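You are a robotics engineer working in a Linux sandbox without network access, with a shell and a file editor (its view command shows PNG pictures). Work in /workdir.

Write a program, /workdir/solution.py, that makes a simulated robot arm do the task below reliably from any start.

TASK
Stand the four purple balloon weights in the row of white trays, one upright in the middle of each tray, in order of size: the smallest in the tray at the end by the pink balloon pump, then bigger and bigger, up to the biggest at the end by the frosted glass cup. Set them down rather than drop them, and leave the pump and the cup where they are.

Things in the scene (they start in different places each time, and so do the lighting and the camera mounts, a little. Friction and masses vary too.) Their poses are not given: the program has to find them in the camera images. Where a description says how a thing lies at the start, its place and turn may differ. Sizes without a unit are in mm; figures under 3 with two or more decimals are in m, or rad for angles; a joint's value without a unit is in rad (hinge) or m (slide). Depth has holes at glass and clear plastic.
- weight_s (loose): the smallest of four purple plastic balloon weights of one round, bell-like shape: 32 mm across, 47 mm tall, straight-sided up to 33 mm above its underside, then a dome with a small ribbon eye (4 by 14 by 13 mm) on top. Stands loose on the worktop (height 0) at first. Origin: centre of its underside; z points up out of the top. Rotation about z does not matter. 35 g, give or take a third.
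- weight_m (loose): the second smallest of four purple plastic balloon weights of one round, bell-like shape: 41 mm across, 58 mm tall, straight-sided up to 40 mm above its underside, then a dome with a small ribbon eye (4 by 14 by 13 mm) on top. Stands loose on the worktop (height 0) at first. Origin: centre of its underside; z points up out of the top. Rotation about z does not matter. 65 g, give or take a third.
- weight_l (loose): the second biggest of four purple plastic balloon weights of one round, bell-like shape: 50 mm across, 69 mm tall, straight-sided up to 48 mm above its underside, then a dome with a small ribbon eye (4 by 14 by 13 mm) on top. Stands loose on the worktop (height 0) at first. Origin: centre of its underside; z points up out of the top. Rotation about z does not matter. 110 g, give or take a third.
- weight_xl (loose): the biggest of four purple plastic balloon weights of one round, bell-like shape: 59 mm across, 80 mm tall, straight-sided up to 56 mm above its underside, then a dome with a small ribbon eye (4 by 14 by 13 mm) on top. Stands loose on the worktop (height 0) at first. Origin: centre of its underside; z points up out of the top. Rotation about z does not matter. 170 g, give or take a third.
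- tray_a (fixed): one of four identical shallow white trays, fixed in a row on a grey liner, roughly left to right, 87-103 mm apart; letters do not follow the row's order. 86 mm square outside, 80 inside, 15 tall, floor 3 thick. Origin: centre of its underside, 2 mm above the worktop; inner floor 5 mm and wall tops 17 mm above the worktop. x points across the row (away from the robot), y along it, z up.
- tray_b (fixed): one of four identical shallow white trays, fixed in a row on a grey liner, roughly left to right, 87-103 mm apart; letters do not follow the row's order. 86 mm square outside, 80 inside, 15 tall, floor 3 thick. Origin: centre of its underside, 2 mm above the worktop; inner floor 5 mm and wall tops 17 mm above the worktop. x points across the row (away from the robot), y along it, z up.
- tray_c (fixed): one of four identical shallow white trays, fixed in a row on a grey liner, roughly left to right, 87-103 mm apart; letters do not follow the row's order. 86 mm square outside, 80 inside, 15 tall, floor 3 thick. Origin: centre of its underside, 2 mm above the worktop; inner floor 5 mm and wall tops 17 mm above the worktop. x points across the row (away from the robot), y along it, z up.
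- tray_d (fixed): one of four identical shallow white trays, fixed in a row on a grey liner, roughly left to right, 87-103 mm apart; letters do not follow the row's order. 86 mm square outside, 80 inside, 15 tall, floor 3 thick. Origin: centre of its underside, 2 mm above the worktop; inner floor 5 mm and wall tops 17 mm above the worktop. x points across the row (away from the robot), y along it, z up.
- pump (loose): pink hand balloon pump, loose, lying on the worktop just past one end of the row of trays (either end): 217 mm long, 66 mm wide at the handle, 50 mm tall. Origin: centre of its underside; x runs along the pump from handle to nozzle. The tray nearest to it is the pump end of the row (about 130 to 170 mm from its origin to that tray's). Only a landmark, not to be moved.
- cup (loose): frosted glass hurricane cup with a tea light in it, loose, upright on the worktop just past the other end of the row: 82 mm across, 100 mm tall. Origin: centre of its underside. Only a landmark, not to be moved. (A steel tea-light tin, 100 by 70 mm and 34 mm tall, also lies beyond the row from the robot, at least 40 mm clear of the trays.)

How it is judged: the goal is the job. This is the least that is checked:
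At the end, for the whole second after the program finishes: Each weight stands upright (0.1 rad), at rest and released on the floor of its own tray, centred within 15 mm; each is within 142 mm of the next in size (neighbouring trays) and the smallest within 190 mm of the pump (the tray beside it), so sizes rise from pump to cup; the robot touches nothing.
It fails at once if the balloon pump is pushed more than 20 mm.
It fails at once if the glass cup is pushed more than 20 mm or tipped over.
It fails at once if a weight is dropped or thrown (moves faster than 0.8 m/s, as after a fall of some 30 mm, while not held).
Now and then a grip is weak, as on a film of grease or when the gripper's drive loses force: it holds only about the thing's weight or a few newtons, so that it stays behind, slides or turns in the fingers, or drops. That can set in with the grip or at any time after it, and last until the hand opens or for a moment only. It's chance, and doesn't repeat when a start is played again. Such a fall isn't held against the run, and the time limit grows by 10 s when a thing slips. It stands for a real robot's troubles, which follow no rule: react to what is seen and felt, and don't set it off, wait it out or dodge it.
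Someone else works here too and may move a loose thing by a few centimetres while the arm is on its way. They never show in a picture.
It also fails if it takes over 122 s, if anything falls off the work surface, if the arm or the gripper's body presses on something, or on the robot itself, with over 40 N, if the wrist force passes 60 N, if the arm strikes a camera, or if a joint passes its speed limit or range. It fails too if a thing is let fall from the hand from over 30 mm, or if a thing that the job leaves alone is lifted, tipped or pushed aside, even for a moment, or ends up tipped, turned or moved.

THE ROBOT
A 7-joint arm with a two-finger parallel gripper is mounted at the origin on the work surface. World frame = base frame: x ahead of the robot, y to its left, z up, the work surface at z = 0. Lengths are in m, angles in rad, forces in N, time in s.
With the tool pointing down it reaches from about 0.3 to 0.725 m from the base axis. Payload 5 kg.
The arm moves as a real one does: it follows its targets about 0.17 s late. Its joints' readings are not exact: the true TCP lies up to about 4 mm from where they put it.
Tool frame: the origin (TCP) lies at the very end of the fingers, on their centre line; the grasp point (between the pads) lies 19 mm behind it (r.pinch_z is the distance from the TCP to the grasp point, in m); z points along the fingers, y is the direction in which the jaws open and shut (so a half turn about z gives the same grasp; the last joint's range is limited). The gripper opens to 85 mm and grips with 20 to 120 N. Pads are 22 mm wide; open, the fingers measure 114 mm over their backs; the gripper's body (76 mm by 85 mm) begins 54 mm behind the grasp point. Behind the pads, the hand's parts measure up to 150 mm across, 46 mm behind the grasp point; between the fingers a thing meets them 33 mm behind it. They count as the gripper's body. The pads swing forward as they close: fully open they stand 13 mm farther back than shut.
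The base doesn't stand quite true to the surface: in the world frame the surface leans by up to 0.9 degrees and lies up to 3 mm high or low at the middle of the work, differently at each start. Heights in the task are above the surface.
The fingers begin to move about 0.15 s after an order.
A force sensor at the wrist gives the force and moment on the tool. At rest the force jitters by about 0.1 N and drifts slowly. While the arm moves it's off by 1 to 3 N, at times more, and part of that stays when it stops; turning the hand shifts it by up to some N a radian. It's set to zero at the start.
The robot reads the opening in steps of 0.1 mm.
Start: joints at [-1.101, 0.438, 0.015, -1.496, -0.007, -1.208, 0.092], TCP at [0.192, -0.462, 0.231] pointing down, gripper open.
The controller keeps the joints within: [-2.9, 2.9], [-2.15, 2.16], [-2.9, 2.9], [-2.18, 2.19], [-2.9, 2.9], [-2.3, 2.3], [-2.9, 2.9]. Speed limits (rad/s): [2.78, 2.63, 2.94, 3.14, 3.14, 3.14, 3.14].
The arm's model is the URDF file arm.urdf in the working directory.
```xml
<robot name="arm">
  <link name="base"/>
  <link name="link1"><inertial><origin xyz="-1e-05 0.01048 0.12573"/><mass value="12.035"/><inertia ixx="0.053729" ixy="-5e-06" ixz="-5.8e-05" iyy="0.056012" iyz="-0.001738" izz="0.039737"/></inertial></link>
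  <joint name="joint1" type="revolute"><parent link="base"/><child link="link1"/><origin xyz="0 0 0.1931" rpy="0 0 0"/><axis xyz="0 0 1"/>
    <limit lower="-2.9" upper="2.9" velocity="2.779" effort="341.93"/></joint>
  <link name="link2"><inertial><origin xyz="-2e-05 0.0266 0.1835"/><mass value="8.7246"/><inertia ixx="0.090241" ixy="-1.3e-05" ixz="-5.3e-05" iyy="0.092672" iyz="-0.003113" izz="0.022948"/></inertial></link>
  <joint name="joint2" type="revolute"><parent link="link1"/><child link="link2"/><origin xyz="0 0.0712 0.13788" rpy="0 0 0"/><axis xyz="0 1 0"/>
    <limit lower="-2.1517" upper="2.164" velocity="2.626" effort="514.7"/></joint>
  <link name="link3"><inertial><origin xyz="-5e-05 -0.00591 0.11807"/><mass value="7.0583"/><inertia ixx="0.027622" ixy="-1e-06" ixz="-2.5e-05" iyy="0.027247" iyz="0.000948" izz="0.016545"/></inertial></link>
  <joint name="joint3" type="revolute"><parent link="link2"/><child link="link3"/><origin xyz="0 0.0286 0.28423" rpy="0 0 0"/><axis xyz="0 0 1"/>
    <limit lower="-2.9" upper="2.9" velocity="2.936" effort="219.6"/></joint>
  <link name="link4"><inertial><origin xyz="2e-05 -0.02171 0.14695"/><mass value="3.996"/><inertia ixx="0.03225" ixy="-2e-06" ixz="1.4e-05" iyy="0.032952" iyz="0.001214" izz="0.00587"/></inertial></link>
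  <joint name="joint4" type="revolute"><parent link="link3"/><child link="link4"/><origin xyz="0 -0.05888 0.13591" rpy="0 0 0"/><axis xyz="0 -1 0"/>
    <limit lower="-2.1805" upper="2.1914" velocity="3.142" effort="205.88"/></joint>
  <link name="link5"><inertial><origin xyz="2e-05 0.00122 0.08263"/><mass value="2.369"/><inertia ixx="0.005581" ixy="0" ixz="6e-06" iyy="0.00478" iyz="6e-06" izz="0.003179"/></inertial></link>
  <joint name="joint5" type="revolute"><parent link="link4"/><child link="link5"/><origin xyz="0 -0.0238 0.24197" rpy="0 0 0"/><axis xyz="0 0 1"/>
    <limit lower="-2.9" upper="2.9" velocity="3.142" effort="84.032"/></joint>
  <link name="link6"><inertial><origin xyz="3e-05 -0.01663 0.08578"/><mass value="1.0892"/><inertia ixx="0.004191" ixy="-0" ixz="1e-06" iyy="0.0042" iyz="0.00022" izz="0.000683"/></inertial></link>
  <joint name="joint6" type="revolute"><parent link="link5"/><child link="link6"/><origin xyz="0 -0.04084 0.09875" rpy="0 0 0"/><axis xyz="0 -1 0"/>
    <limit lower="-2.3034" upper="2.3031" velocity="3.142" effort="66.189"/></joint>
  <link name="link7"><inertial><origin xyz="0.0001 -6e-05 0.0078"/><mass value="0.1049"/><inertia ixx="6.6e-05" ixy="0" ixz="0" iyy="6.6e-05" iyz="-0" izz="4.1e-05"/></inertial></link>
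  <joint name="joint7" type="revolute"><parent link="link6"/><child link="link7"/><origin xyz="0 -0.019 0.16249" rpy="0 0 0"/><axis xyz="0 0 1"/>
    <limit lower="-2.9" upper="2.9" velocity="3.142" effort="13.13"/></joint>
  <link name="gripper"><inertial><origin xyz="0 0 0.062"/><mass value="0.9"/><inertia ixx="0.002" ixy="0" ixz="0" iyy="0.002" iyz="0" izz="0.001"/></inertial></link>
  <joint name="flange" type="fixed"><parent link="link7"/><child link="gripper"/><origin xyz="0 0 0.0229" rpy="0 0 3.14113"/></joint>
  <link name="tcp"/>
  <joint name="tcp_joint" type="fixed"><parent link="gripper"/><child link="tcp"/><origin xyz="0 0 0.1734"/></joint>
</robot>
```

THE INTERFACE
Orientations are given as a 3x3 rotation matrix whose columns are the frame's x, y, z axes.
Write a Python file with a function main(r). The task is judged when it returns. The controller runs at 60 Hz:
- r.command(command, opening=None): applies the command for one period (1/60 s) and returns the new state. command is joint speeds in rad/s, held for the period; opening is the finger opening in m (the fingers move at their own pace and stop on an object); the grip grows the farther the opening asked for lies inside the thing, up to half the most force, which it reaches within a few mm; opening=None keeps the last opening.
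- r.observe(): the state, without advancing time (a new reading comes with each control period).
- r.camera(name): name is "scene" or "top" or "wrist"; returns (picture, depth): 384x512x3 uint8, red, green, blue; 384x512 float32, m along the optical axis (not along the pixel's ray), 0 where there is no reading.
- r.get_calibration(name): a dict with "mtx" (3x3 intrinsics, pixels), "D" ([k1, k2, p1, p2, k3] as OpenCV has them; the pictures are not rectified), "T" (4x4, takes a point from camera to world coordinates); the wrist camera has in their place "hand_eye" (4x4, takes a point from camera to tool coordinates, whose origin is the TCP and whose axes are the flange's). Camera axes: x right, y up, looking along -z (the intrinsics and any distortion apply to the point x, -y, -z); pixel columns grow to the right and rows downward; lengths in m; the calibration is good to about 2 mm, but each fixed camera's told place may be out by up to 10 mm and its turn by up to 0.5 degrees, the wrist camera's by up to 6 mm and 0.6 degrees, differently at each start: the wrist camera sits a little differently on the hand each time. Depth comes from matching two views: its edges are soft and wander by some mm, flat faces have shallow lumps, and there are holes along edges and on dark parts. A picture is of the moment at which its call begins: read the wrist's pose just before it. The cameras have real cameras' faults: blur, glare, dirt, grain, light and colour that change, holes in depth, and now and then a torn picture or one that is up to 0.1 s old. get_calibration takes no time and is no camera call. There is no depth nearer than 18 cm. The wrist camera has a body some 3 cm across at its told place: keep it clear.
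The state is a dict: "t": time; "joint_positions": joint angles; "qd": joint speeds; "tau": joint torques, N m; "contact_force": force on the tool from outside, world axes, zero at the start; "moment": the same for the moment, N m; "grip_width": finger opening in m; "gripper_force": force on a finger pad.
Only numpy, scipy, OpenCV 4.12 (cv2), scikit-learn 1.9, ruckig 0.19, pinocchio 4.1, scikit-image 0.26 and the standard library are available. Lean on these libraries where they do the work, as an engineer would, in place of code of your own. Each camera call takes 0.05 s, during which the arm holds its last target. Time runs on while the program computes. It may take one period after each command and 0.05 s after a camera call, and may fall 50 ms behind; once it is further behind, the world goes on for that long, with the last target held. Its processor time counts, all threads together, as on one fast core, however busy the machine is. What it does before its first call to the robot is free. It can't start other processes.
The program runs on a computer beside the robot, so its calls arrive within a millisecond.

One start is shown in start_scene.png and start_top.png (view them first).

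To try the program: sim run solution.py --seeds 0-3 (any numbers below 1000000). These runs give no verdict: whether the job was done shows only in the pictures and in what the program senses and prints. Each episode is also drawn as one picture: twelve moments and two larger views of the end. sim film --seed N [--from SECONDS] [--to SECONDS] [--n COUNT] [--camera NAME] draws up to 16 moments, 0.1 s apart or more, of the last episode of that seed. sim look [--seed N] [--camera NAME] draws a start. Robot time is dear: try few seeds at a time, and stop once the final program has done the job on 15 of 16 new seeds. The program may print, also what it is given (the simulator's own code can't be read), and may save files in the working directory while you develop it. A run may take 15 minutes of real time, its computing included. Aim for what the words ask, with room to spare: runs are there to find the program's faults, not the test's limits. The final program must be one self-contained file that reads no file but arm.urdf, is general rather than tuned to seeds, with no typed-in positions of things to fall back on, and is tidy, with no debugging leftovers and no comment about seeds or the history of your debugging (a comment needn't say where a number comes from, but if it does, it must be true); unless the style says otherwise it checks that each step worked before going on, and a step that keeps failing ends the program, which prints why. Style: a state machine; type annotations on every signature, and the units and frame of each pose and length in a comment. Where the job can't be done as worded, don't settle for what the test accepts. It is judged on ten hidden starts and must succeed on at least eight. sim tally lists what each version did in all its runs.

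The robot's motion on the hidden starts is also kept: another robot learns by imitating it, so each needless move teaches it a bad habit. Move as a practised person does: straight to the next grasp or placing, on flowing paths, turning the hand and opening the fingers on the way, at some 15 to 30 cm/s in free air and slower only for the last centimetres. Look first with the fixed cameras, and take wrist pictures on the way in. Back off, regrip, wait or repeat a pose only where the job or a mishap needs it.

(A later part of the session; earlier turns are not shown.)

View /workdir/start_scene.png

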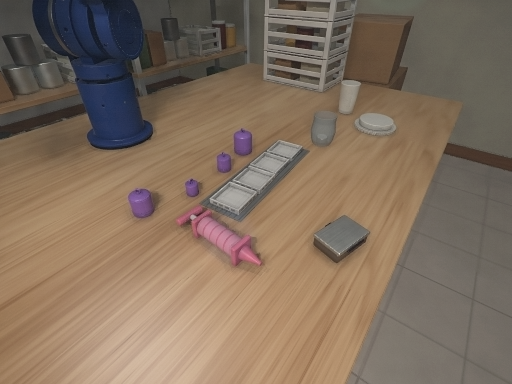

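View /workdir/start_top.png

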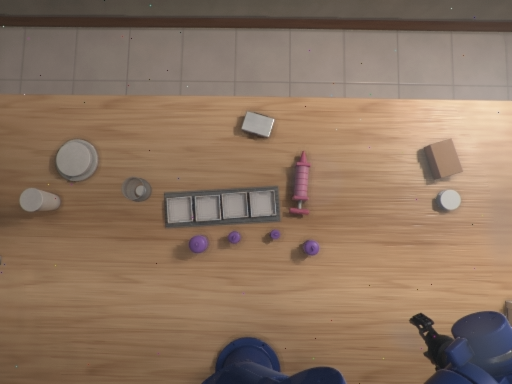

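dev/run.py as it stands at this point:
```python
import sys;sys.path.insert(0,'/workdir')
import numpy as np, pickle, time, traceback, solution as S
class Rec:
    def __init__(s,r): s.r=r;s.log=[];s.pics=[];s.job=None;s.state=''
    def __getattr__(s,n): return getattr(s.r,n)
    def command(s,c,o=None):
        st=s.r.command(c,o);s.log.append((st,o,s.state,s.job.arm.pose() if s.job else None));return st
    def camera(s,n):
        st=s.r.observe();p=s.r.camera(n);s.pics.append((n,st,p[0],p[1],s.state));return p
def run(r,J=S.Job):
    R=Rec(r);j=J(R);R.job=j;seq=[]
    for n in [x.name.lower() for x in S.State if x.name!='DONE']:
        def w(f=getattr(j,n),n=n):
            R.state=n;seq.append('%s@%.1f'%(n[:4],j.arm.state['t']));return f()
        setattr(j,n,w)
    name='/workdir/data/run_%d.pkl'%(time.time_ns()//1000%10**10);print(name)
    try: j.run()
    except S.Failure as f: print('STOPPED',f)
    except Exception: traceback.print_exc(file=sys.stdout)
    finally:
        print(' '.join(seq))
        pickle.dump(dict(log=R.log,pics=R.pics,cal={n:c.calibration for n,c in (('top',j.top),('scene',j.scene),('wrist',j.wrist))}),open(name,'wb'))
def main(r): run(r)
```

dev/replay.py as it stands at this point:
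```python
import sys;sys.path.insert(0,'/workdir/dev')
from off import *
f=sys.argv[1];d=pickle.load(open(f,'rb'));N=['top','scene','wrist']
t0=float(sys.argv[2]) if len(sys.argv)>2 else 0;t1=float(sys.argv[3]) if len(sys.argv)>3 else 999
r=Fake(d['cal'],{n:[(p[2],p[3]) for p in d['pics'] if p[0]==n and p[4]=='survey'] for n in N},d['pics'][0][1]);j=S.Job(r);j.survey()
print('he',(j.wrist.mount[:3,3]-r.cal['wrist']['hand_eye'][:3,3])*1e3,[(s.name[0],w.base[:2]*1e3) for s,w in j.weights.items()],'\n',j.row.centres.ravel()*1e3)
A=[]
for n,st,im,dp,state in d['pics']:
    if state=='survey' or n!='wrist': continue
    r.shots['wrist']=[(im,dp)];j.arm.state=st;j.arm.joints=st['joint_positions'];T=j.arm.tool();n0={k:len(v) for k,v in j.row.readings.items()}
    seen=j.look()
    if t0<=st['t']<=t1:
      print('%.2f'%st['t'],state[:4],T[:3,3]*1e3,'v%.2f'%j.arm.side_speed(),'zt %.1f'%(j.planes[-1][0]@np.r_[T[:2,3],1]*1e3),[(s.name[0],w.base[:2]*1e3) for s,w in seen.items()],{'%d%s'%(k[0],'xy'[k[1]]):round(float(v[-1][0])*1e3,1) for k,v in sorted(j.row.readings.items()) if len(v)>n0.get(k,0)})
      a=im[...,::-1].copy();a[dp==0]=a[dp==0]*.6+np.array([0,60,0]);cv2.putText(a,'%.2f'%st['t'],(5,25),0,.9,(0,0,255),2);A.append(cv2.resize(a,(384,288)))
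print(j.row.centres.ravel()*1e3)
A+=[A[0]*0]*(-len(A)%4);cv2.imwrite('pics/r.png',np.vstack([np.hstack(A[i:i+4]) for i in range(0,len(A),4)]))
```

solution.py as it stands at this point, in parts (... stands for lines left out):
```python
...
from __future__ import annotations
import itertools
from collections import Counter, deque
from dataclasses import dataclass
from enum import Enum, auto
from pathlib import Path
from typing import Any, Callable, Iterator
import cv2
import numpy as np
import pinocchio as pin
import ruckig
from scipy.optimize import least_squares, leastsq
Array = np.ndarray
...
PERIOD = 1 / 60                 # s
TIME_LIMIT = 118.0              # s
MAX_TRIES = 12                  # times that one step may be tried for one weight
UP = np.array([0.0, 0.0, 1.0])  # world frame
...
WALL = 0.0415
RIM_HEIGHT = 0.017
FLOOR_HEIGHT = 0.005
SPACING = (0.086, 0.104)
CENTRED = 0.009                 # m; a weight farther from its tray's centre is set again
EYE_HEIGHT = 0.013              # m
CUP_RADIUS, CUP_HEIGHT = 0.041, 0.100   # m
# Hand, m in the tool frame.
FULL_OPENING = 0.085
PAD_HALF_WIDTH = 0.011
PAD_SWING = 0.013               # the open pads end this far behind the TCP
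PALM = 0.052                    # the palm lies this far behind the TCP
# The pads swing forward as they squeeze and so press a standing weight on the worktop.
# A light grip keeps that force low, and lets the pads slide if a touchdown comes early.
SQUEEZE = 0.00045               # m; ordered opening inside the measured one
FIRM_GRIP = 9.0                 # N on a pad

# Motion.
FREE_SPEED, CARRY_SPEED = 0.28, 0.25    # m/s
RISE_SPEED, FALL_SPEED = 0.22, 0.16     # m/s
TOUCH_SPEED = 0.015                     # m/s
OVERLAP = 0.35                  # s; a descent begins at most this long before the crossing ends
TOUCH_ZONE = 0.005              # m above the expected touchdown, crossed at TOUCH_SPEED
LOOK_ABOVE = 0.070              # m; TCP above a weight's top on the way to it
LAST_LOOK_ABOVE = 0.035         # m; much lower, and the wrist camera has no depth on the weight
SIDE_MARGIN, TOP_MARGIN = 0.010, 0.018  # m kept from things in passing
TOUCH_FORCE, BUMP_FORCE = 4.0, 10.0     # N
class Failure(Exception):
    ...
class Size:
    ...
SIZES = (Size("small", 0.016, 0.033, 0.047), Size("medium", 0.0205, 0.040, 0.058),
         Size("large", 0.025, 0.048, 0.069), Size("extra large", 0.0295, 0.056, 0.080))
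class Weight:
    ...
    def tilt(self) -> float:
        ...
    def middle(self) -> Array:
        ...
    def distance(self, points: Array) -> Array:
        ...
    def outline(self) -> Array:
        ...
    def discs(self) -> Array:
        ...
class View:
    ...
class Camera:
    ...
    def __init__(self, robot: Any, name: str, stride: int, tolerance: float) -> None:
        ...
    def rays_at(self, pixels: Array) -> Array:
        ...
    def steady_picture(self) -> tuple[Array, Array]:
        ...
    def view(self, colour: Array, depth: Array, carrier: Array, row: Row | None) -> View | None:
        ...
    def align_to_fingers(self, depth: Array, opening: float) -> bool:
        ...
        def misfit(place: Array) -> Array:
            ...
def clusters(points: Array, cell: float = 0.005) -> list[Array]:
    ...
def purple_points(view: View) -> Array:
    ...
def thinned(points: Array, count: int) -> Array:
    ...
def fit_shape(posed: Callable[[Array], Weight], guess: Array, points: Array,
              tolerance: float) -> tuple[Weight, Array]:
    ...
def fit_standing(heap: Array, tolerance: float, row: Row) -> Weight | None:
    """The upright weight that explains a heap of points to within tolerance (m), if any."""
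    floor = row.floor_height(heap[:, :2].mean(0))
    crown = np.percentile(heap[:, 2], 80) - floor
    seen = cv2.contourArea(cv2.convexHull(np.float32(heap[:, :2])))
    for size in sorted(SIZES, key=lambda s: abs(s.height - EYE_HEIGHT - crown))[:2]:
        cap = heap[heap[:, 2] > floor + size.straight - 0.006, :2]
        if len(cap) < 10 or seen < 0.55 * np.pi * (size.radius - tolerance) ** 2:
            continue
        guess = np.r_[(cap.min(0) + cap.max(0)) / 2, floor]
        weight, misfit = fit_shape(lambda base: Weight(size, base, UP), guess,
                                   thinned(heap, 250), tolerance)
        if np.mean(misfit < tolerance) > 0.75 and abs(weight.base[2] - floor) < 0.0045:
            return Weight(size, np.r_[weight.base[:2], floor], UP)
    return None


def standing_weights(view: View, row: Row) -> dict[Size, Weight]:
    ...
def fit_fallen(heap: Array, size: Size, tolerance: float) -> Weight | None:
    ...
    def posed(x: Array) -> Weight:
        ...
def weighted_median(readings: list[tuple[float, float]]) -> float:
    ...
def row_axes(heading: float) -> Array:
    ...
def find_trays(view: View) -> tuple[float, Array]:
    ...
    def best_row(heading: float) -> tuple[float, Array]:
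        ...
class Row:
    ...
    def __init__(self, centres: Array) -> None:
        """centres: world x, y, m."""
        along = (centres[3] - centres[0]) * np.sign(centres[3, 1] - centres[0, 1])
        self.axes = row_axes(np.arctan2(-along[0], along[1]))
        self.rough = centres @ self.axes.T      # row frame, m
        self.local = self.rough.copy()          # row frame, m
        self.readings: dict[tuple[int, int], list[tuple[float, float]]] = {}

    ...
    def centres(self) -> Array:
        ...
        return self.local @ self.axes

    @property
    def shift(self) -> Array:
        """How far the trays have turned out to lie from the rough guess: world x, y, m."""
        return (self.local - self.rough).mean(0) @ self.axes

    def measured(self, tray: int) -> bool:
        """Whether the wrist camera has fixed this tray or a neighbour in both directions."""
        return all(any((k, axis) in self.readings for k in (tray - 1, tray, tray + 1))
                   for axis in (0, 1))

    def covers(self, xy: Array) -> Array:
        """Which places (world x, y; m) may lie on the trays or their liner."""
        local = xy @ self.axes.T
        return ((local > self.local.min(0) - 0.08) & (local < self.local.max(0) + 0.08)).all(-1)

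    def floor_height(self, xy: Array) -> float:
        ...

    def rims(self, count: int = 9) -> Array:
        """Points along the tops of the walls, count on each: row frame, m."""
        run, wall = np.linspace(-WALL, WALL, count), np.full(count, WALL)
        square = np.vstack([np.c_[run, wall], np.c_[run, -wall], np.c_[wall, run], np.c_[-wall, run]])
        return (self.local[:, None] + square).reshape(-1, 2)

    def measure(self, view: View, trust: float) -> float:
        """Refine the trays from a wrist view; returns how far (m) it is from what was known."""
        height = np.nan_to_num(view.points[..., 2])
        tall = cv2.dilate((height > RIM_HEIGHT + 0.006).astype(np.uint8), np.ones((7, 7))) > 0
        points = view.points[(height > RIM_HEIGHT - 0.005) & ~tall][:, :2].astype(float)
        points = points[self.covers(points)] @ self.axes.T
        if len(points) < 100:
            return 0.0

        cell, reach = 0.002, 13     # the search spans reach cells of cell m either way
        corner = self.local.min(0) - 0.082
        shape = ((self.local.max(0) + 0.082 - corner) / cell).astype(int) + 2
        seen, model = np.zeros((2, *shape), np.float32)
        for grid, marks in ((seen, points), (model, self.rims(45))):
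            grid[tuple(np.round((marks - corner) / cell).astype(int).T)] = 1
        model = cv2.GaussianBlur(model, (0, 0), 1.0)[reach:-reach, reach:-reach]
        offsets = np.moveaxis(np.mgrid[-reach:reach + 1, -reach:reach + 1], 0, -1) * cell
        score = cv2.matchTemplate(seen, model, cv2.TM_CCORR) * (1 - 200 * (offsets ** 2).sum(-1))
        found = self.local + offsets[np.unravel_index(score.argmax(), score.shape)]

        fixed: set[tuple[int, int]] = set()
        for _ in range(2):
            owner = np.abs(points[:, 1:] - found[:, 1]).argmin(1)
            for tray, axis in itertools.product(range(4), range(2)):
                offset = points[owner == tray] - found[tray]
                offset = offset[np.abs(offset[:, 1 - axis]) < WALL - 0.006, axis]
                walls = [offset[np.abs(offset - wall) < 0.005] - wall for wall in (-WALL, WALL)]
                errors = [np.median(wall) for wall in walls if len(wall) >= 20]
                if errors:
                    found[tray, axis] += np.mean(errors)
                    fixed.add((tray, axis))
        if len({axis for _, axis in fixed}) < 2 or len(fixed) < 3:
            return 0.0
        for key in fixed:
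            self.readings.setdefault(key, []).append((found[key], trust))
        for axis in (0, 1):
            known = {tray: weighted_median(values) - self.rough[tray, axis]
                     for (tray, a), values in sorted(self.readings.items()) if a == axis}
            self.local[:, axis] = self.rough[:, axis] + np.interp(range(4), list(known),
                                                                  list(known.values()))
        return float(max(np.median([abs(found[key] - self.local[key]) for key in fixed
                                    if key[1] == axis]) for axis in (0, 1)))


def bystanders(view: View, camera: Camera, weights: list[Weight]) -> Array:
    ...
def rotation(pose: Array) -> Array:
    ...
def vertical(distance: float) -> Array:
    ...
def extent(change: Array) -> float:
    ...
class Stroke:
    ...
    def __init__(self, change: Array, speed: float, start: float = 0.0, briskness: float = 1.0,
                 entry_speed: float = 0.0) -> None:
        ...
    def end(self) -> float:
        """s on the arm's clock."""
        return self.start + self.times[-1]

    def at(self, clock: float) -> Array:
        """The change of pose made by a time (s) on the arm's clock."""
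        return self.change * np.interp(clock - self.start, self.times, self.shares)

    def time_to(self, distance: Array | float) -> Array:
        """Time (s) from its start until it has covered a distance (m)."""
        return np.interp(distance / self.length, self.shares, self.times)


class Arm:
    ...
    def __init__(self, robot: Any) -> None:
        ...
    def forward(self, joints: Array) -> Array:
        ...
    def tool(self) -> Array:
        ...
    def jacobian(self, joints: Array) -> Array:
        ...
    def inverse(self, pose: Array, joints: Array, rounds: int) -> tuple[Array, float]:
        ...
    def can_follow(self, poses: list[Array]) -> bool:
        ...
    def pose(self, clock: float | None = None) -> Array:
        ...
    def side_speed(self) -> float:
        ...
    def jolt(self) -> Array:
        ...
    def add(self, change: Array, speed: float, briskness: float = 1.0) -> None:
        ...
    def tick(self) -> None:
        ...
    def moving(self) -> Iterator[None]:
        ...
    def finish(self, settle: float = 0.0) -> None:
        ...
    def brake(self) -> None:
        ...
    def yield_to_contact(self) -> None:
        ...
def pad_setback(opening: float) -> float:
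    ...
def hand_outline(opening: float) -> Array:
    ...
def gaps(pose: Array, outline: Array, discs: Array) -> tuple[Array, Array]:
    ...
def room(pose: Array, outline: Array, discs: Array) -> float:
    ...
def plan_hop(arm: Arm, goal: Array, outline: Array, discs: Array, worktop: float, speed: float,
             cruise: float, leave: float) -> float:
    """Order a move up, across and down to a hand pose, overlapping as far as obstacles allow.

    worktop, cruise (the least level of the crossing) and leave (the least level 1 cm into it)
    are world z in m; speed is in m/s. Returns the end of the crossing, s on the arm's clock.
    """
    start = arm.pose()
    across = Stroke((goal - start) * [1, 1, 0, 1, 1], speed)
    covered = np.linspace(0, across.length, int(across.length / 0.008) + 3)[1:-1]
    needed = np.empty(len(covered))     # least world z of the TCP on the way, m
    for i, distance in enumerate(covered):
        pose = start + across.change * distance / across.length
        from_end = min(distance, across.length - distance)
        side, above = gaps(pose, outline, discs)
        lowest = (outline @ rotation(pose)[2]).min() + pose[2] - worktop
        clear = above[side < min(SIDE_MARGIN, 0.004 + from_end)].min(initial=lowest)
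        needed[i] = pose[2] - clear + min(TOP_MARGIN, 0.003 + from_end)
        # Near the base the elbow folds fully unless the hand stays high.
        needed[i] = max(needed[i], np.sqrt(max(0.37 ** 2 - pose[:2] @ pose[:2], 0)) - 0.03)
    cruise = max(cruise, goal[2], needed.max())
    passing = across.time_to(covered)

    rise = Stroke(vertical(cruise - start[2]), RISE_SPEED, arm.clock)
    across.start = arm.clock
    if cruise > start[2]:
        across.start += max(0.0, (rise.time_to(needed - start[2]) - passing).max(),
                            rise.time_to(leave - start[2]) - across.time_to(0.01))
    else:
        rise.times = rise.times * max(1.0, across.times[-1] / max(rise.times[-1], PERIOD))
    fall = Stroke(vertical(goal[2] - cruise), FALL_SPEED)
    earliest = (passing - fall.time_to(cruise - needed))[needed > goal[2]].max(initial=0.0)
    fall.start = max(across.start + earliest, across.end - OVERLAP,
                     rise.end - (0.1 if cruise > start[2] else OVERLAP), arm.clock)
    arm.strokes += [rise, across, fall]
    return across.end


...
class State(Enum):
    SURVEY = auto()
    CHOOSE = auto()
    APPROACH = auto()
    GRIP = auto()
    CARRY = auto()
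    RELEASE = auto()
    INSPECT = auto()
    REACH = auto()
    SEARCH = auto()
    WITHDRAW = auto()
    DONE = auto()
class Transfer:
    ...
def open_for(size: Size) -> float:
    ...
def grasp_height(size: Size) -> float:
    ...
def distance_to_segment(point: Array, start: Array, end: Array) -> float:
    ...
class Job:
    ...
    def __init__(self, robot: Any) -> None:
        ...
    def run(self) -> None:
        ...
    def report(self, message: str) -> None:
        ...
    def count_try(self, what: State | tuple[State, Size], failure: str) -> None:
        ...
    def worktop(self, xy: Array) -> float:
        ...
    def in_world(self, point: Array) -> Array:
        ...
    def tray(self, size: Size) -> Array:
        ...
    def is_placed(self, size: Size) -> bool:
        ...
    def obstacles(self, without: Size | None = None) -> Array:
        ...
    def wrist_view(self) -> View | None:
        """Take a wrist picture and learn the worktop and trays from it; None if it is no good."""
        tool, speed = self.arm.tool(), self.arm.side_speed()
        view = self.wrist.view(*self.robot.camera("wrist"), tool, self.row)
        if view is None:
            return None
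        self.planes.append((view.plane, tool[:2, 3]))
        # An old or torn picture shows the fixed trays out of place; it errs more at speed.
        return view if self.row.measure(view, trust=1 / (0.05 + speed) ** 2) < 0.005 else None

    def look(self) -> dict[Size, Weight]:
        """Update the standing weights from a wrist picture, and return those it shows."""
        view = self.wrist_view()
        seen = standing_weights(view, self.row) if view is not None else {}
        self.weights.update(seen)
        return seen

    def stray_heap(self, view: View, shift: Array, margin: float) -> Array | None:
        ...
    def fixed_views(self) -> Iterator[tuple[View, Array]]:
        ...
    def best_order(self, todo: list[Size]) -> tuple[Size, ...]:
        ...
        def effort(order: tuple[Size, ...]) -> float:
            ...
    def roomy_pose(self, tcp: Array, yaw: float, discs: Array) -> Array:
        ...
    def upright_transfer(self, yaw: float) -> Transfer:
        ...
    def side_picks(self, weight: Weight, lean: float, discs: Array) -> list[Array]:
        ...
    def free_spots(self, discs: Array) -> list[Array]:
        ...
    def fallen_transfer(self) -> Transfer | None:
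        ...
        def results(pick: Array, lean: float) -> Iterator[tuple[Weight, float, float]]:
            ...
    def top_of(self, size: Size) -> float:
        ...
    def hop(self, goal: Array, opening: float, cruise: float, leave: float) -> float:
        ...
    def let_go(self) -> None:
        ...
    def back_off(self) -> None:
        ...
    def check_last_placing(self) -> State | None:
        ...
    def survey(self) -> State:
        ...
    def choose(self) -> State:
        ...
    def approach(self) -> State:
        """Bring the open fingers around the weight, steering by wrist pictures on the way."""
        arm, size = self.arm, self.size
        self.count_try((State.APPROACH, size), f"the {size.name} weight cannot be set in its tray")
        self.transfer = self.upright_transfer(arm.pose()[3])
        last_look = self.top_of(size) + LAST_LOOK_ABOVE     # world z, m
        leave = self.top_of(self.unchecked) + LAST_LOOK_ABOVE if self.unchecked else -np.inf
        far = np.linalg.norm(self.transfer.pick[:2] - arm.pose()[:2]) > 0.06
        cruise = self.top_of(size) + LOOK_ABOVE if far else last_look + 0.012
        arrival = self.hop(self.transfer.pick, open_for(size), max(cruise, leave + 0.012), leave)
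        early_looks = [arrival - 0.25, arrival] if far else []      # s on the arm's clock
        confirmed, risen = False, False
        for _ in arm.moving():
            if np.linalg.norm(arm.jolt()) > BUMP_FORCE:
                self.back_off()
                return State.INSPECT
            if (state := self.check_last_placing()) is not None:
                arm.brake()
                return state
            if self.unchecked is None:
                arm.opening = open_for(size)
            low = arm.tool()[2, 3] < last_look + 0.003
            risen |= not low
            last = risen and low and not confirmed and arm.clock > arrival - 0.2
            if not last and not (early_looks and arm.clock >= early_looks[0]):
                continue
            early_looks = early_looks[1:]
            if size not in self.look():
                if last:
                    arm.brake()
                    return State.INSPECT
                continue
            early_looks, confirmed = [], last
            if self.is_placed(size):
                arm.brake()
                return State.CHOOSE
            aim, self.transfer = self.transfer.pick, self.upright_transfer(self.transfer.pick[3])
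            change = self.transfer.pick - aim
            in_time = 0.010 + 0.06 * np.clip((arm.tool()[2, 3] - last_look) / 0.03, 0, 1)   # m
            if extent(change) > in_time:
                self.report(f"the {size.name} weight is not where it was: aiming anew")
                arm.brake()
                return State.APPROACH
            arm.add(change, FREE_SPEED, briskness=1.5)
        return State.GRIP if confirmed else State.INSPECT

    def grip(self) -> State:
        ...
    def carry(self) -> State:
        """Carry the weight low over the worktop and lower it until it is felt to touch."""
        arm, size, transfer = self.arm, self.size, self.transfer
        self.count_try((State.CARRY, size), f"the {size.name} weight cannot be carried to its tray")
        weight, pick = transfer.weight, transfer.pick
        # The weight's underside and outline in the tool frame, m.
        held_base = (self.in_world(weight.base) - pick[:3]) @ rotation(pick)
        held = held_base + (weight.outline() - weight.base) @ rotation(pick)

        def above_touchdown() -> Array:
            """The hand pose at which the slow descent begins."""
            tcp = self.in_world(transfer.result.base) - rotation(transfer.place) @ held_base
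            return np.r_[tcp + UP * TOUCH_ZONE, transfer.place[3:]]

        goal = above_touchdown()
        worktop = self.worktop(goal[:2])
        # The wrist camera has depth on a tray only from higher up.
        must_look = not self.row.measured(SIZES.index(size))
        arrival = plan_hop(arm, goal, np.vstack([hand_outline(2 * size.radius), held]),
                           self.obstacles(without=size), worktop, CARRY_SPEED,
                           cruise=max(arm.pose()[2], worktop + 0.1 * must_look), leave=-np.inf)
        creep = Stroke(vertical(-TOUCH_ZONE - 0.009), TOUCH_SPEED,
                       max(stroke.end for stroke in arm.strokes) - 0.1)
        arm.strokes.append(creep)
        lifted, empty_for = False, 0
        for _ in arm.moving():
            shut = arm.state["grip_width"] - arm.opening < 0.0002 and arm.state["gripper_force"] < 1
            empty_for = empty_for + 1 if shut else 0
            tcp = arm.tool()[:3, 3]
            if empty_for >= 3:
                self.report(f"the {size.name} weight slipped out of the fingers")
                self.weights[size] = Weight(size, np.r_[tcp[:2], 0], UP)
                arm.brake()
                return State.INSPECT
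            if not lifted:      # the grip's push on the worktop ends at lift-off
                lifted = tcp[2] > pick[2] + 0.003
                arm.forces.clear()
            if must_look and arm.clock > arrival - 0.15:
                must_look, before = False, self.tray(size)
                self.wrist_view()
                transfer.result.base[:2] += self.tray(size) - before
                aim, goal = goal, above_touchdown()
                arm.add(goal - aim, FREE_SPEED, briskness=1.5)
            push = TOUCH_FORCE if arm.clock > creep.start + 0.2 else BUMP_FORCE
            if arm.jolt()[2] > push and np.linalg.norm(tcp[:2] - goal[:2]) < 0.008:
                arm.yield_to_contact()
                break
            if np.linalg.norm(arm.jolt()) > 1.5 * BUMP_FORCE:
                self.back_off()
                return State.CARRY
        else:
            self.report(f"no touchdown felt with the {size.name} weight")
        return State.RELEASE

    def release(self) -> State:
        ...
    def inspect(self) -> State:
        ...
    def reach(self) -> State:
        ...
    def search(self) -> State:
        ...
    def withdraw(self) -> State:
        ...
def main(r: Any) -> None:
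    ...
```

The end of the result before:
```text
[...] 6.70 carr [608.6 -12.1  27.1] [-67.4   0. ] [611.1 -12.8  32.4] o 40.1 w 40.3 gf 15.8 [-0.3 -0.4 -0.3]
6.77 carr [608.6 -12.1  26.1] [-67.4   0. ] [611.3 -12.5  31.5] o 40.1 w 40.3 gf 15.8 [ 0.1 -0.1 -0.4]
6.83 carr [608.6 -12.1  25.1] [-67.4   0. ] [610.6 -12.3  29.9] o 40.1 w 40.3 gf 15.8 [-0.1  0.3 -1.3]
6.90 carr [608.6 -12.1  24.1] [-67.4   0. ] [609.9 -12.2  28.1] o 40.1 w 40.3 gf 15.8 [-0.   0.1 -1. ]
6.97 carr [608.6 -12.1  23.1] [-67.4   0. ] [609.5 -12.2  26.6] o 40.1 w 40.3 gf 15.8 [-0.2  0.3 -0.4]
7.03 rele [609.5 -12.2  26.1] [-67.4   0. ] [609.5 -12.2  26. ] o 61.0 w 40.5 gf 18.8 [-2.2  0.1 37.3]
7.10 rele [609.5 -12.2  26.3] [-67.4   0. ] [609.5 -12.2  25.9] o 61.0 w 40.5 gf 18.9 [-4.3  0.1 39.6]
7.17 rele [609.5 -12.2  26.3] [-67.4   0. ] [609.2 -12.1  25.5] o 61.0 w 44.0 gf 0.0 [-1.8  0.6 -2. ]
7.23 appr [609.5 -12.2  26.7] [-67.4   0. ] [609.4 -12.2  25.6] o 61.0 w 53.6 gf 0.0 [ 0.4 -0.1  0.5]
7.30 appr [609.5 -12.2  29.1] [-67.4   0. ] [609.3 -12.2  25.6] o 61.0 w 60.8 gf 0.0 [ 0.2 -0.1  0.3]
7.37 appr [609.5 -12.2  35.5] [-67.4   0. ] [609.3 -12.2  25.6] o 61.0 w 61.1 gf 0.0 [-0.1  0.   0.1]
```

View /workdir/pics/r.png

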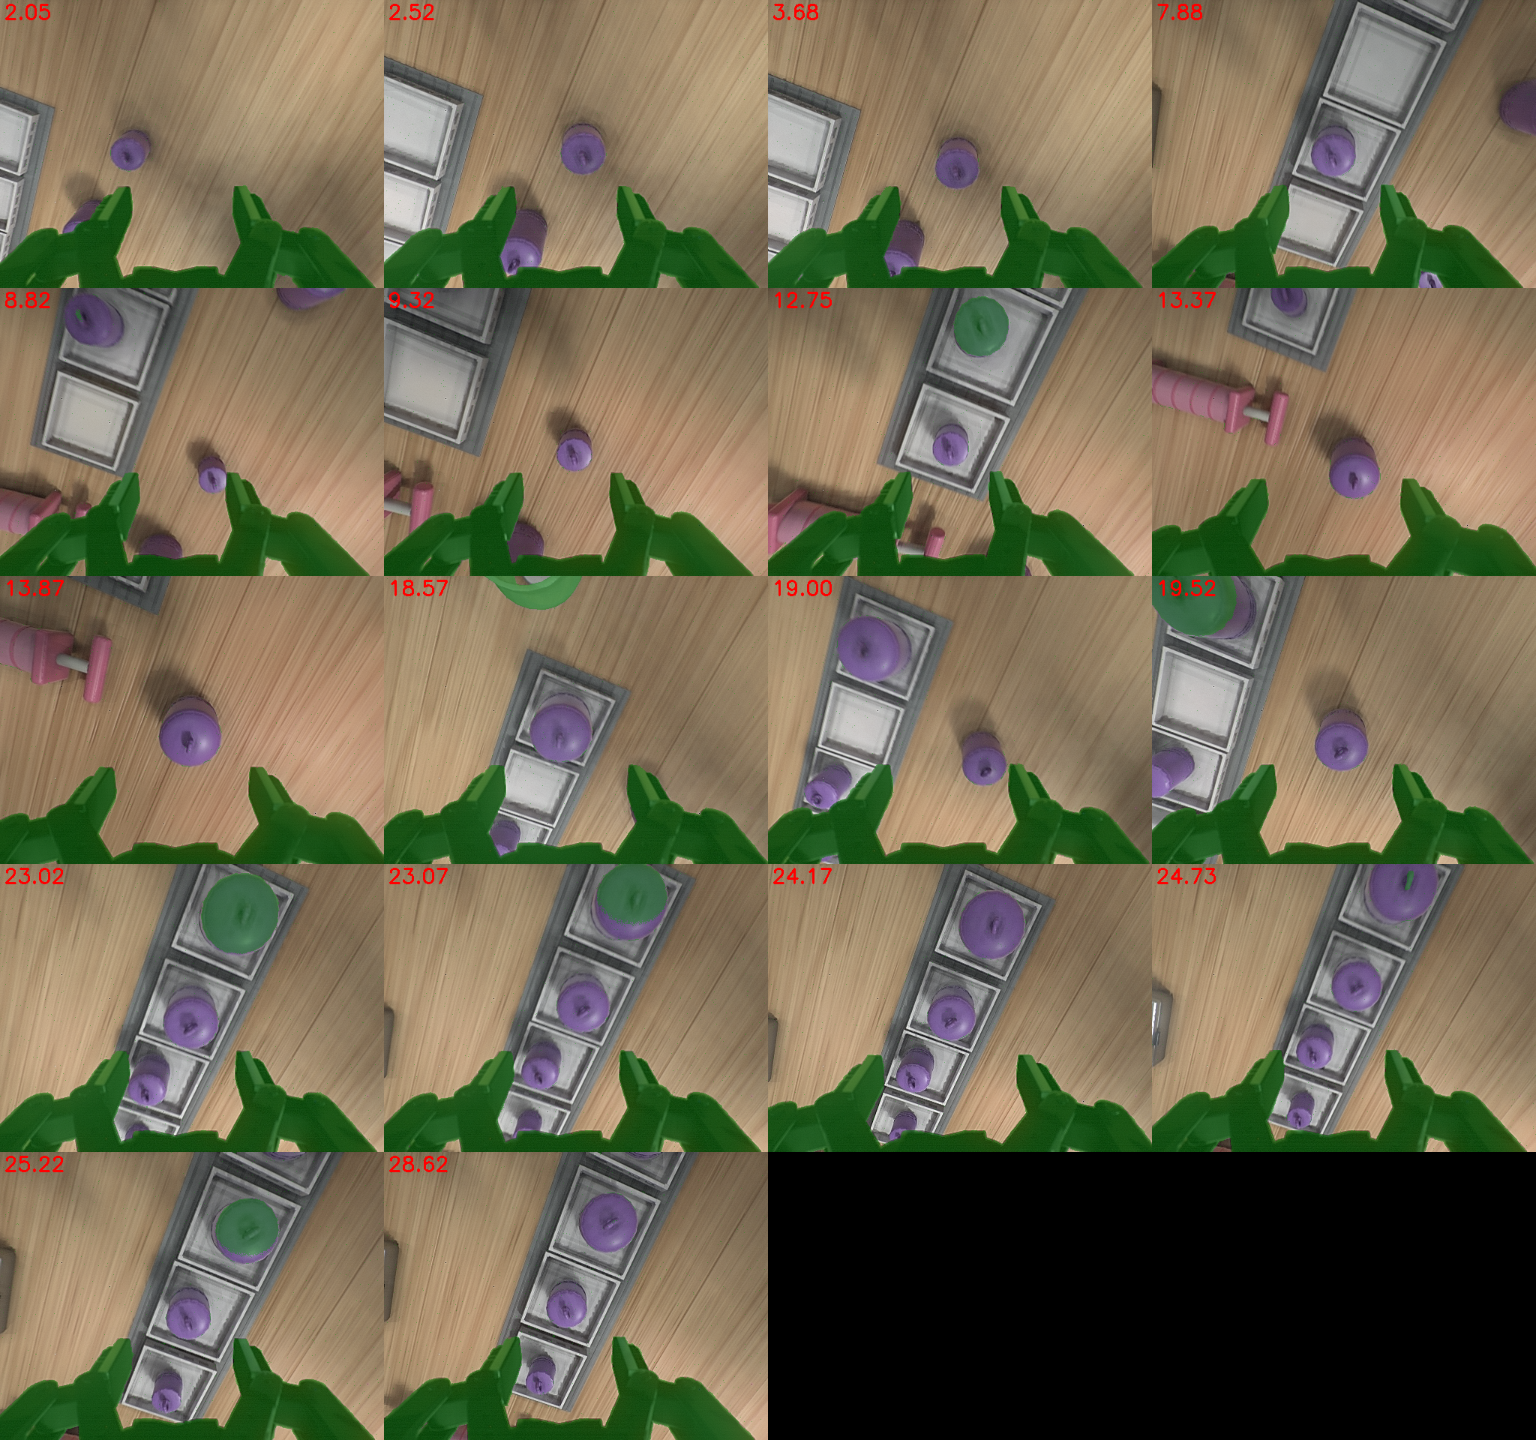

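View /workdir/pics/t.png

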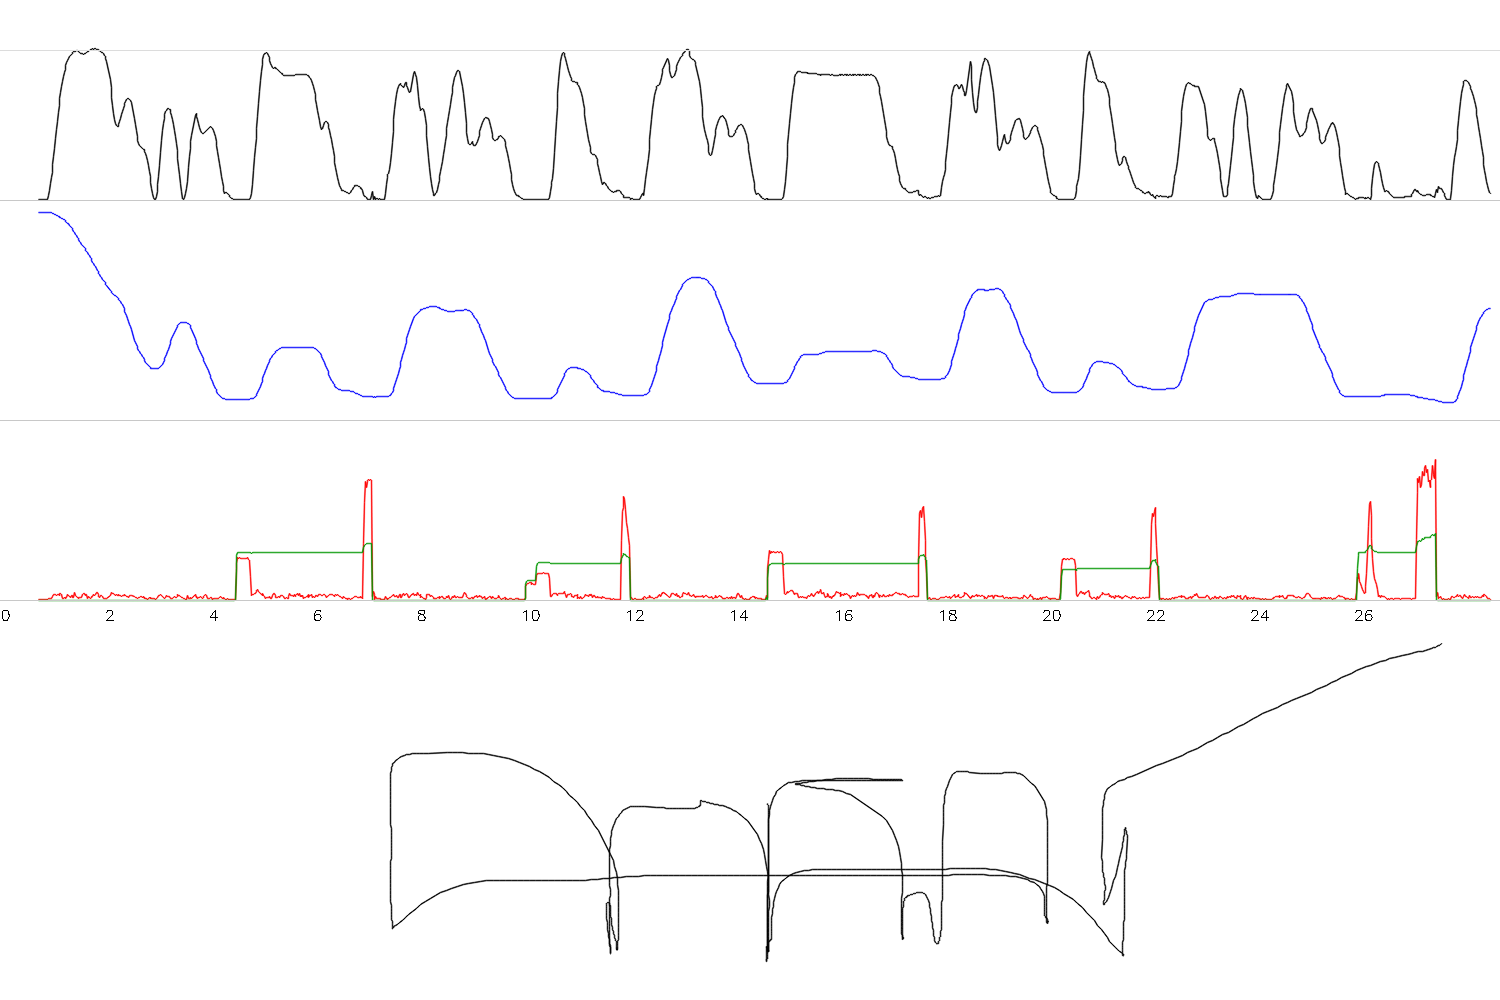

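```bash
cd /workdir; cat > dev/p.py <<'E'
class P:
    def __init__(s): s.s=open('/workdir/solution.py').read()
    def rep(s,a,b):
        assert s.s.count(a)==1,(s.s.count(a),a); s.s=s.s.replace(a,b)
    def span(s,a,b,new):
        i=s.s.index(a);j=s.s.index(b,i);s.s=s.s[:i]+new+s.s[j:]
    def save(s): open('/workdir/solution.py','w').write(s.s)
E
cat > dev/patch4.py <<'E'
from p import P
p=P();rep=p.rep
rep('''        if np.mean(misfit < tolerance) > 0.75 and abs(weight.base[2] - floor) < 0.0045:
''','''        # The bare side of a tall weight must not pass for a smaller one: the dome has to show.
        on_dome = np.linalg.norm(cap - weight.base[:2], axis=1) < 0.8 * size.radius
        if (np.mean(misfit < tolerance) > 0.75 and abs(weight.base[2] - floor) < 0.0045
                and on_dome.sum() > 0.12 * len(heap)):
''')
p.span("    def measured(self, tray","    def covers","")
rep('''        self.readings: dict[tuple[int, int], list[tuple[float, float]]] = {}
''','''        # For each tray and axis: offsets from the rough guess (m), and the trust in each.
        self.readings: dict[tuple[int, int], list[tuple[float, float]]] = {}
        self.measured = False                   # by a picture taken with the hand nearly still
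''')
rep('''    def measure(self, view: View, trust: float) -> float:
        """Refine the trays from a wrist view; returns how far (m) it is from what was known."""
''','''    def measure(self, view: View, speed: float) -> float:
        """Refine the trays from a wrist view taken at a sideways speed (m/s).

        Returns how far (m) the view is from the resulting estimate. A picture may be a little
        old, so the faster the hand moved, the less it counts.
        """
''')
p.span("        for key in fixed:\n","        return float(max(np.median",'''        self.measured |= speed < 0.06
        for key in fixed:
            self.readings.setdefault(key, []).append((found[key] - self.rough[key],
                                                      1 / (0.03 + speed) ** 2))
        for axis in (0, 1):
            readings = [self.readings.get((tray, axis), []) for tray in range(4)]
            common = weighted_median(sum(readings, []))
            for tray, own in enumerate(readings):
                own = [reading for reading in own if abs(reading[0] - common) < 0.005]
                self.local[tray, axis] = self.rough[tray, axis] + (weighted_median(own) if own
                                                                   else common)
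''')
p.span("        tool, speed = self.arm.tool(), self.arm.side_speed()","    def look(self)",'''        self.arm.state = self.robot.observe()
        tool, speed = self.arm.tool(), self.arm.side_speed()
        view = self.wrist.view(*self.robot.camera("wrist"), tool, self.row)
        # An old or torn picture shows the fixed trays out of place.
        if view is None or self.row.measure(view, speed) > 0.004 + 0.004 * (speed < 0.03):
            return None
        self.planes.append((view.plane, tool[:2, 3]))
        return view

''')
rep("not self.row.measured(SIZES.index(size))","not self.row.measured")
rep("if must_look and arm.clock > arrival - 0.15:","if must_look and arm.clock > arrival + 0.05:")
rep("cruise=max(arm.pose()[2], worktop + 0.1 * must_look), leave=-np.inf)","cruise=max(arm.pose()[2] + 0.015, worktop + 0.13 * must_look),\n                           leave=-np.inf)")
rep('''    covered = np.linspace(0, across.length, int(across.length / 0.008) + 3)[1:-1]
''','''    edge = min(0.001, across.length / 2)
    covered = np.linspace(edge, across.length - edge, int(across.length / 0.008) + 2)
''')
rep('''    def time_to(self''','''    def dawdle(self, clock: float, delay: float) -> None:
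        """From a time on the arm's clock, slow down smoothly and so lose a delay (both s)."""
        phase = np.clip((self.start + self.times - clock) / 0.15, 0, 1)
        if phase[0] == 0 and self.start > clock:
            self.start += delay
        else:
            self.times = self.times + delay * phase ** 2 * (3 - 2 * phase)

    def time_to(self''')
rep("if phase[0] == 0 and self.start > clock:","if self.start > clock:")
rep("early_looks = [arrival - 0.25, arrival] if far else []","early_looks = [arrival - 0.08, arrival] if far else []")
p.span("            in_time = 0.010","        return State.GRIP if confirmed",'''            if extent(change) > (0.022 if last else 0.08):
                self.report(f"the {size.name} weight is not where it was: aiming anew")
                arm.brake()
                return State.APPROACH
            # A large correction must be done before the fingers come down beside the weight.
            delay = np.clip(20 * (extent(change) - (0.005 if last else 0.012)), 0, 0.35)    # s
            for stroke in arm.strokes:
                if stroke.change[2] < -0.01:
                    stroke.dawdle(arm.clock, delay)
            arm.add(change, FREE_SPEED, briskness=1.5)
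''')
rep('''        lifted, empty_for = False, 0
''','''        lifted, eased, empty_for = False, False, 0
''')
rep('''            if must_look and arm.clock''','''            if not eased and arm.clock > creep.start - 0.2:
                eased = True
                arm.opening += max(arm.state["gripper_force"] - LIGHT_GRIP, 0) / GRIP_RATE
            if must_look and arm.clock''')
rep('''SQUEEZE = 0.00045               # m; ordered opening inside the measured one
FIRM_GRIP = 9.0                 # N on a pad
''','''SQUEEZE = 0.0004                # m; ordered opening inside the measured one
FIRM_GRIP = 9.0                 # N on a pad, at least, for lifting
LIGHT_GRIP = 8.0                # N on a pad for the touchdown
GRIP_RATE = 22000.0             # N on a pad per m of ordered opening
''')
p.save()
E
python3 dev/patch4.py; sed -i "s/round(float(v\[-1\]\[0\])\*1e3,1)/round(float(v[-1][0])*1e3,1)/" dev/replay.py; sim run dev/run.py --seeds 1-6 | grep -v drawn
```

```text
seed 1: ran (23.96 s, 0.09 s of it while the program computed)
  peaks (forces smoothed over 0.04 s; joint_speed as a share of its limit): {'wrist_N': 28.9, 'joint_speed': 0.32}
  printed:
    /workdir/data/run_6414197.pkl
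      7.1 s  the medium weight stands 1.3 mm from its tray's centre
     11.7 s  the small weight stands 1.7 mm from its tray's centre
     17.6 s  the extra large weight stands 1.9 mm from its tray's centre
     22.6 s  the large weight stands 1.2 mm from its tray's centre
     22.6 s  all four weights stand in their trays
    surv@0.0 choo@0.0 appr@0.0 grip@3.0 carr@3.4 rele@6.2 choo@6.3 appr@6.3 grip@8.6 carr@9.1 rele@10.9 choo@11.1 appr@11.1 grip@13.4 carr@13.8 rele@16.7 choo@16.9 appr@16.9 grip@19.2 carr@19.6 rele@21.4 choo@21.6 with@21.6
seed 2: ran (24.64 s, 0.14 s of it while the program computed)
  peaks (forces smoothed over 0.04 s; joint_speed as a share of its limit): {'wrist_N': 28.01, 'joint_speed': 0.34}; upsets: ['weight_s was moved 19 mm at 7.6 s']
  printed:
    /workdir/data/run_5553902.pkl
      7.0 s  the extra large weight stands 0.6 mm from its tray's centre
     13.3 s  the small weight stands 1.6 mm from its tray's centre
     18.1 s  the medium weight stands 0.1 mm from its tray's centre
     23.2 s  the large weight stands 1.1 mm from its tray's centre
     23.2 s  all four weights stand in their trays
    surv@0.0 choo@0.0 appr@0.0 grip@3.4 carr@3.8 rele@6.1 choo@6.2 appr@6.2 grip@9.0 carr@9.4 rele@12.5 choo@12.7 appr@12.7 grip@15.0 carr@15.4 rele@17.2 choo@17.4 appr@17.4 grip@19.8 carr@20.2 rele@22.0 choo@22.2 with@22.2
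seed 3: ran (24.28 s, 0.12 s of it while the program computed)
  peaks (forces smoothed over 0.04 s; joint_speed as a share of its limit): {'wrist_N': 30.79, 'joint_speed': 0.34}; upsets: ['weight_s was moved 25 mm at 1.7 s']
  printed:
    /workdir/data/run_5856966.pkl
      6.8 s  the extra large weight stands 1.4 mm from its tray's centre
     12.0 s  the small weight stands 2.1 mm from its tray's centre
     16.6 s  the large weight stands 2.1 mm from its tray's centre
     22.8 s  the medium weight stands 3.1 mm from its tray's centre
     22.8 s  all four weights stand in their trays
    surv@0.0 choo@0.0 appr@0.0 grip@3.4 carr@3.8 rele@5.9 choo@6.1 appr@6.1 grip@8.2 carr@8.8 rele@11.1 choo@11.3 appr@11.3 grip@13.3 carr@13.7 rele@15.7 choo@15.9 appr@15.9 grip@18.8 carr@19.2 rele@21.7 choo@21.9 with@21.9
seed 4: ran (23.61 s, 0.09 s of it while the program computed)
  peaks (forces smoothed over 0.04 s; joint_speed as a share of its limit): {'wrist_N': 26.19, 'joint_speed': 0.35}
  printed:
    /workdir/data/run_5551055.pkl
      7.2 s  the small weight stands 1.3 mm from its tray's centre
     11.9 s  the medium weight stands 1.1 mm from its tray's centre
     16.8 s  the large weight stands 1.0 mm from its tray's centre
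     22.2 s  the extra large weight stands 0.4 mm from its tray's centre
     22.2 s  all four weights stand in their trays
    surv@0.0 choo@0.0 appr@0.0 grip@3.4 carr@3.9 rele@6.3 choo@6.5 appr@6.5 grip@8.8 carr@9.1 rele@11.0 choo@11.2 appr@11.2 grip@13.6 carr@14.0 rele@15.9 choo@16.1 appr@16.1 grip@18.6 carr@19.0 rele@21.0 choo@21.2 with@21.2
seed 5: ran (24.0 s, 0.07 s of it while the program computed)
  peaks (forces smoothed over 0.04 s; joint_speed as a share of its limit): {'wrist_N': 33.94, 'joint_speed': 0.35}
  printed:
    /workdir/data/run_75891175.pkl
      7.8 s  the extra large weight stands 1.2 mm from its tray's centre
     12.4 s  the large weight stands 1.4 mm from its tray's centre
     16.8 s  the medium weight stands 1.5 mm from its tray's centre
     21.7 s  the small weight is not seen standing in its tray
     22.6 s  all four weights stand in their trays
    surv@0.0 choo@0.0 appr@0.0 grip@2.7 carr@3.1 rele@6.9 choo@7.0 appr@7.0 grip@9.3 carr@9.7 rele@11.5 choo@11.7 appr@11.7 grip@13.8 carr@14.2 rele@15.9 choo@16.1 appr@16.1 grip@18.2 carr@18.7 rele@20.6 choo@20.7 with@20.7 insp@21.7 choo@22.4 with@22.4
seed 6: ran (25.17 s, 0.06 s of it while the program computed)
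  peaks (forces smoothed over 0.04 s; joint_speed as a share of its limit): {'wrist_N': 33.75, 'joint_speed': 0.29}
  printed:
    /workdir/data/run_76896023.pkl
      7.7 s  the medium weight stands 2.5 mm from its tray's centre
     13.3 s  the extra large weight stands 1.9 mm from its tray's centre
     19.2 s  the small weight stands 0.7 mm from its tray's centre
     23.7 s  the large weight stands 1.3 mm from its tray's centre
     23.7 s  all four weights stand in their trays
    surv@0.0 choo@0.0 appr@0.0 grip@3.3 carr@3.7 rele@6.8 choo@7.0 appr@7.0 grip@9.4 carr@9.8 rele@12.4 choo@12.6 appr@12.6 grip@14.7 carr@15.3 rele@18.3 choo@18.5 appr@18.5 grip@20.5 carr@20.9 rele@22.6 choo@22.7 with@22.7
6 run
```

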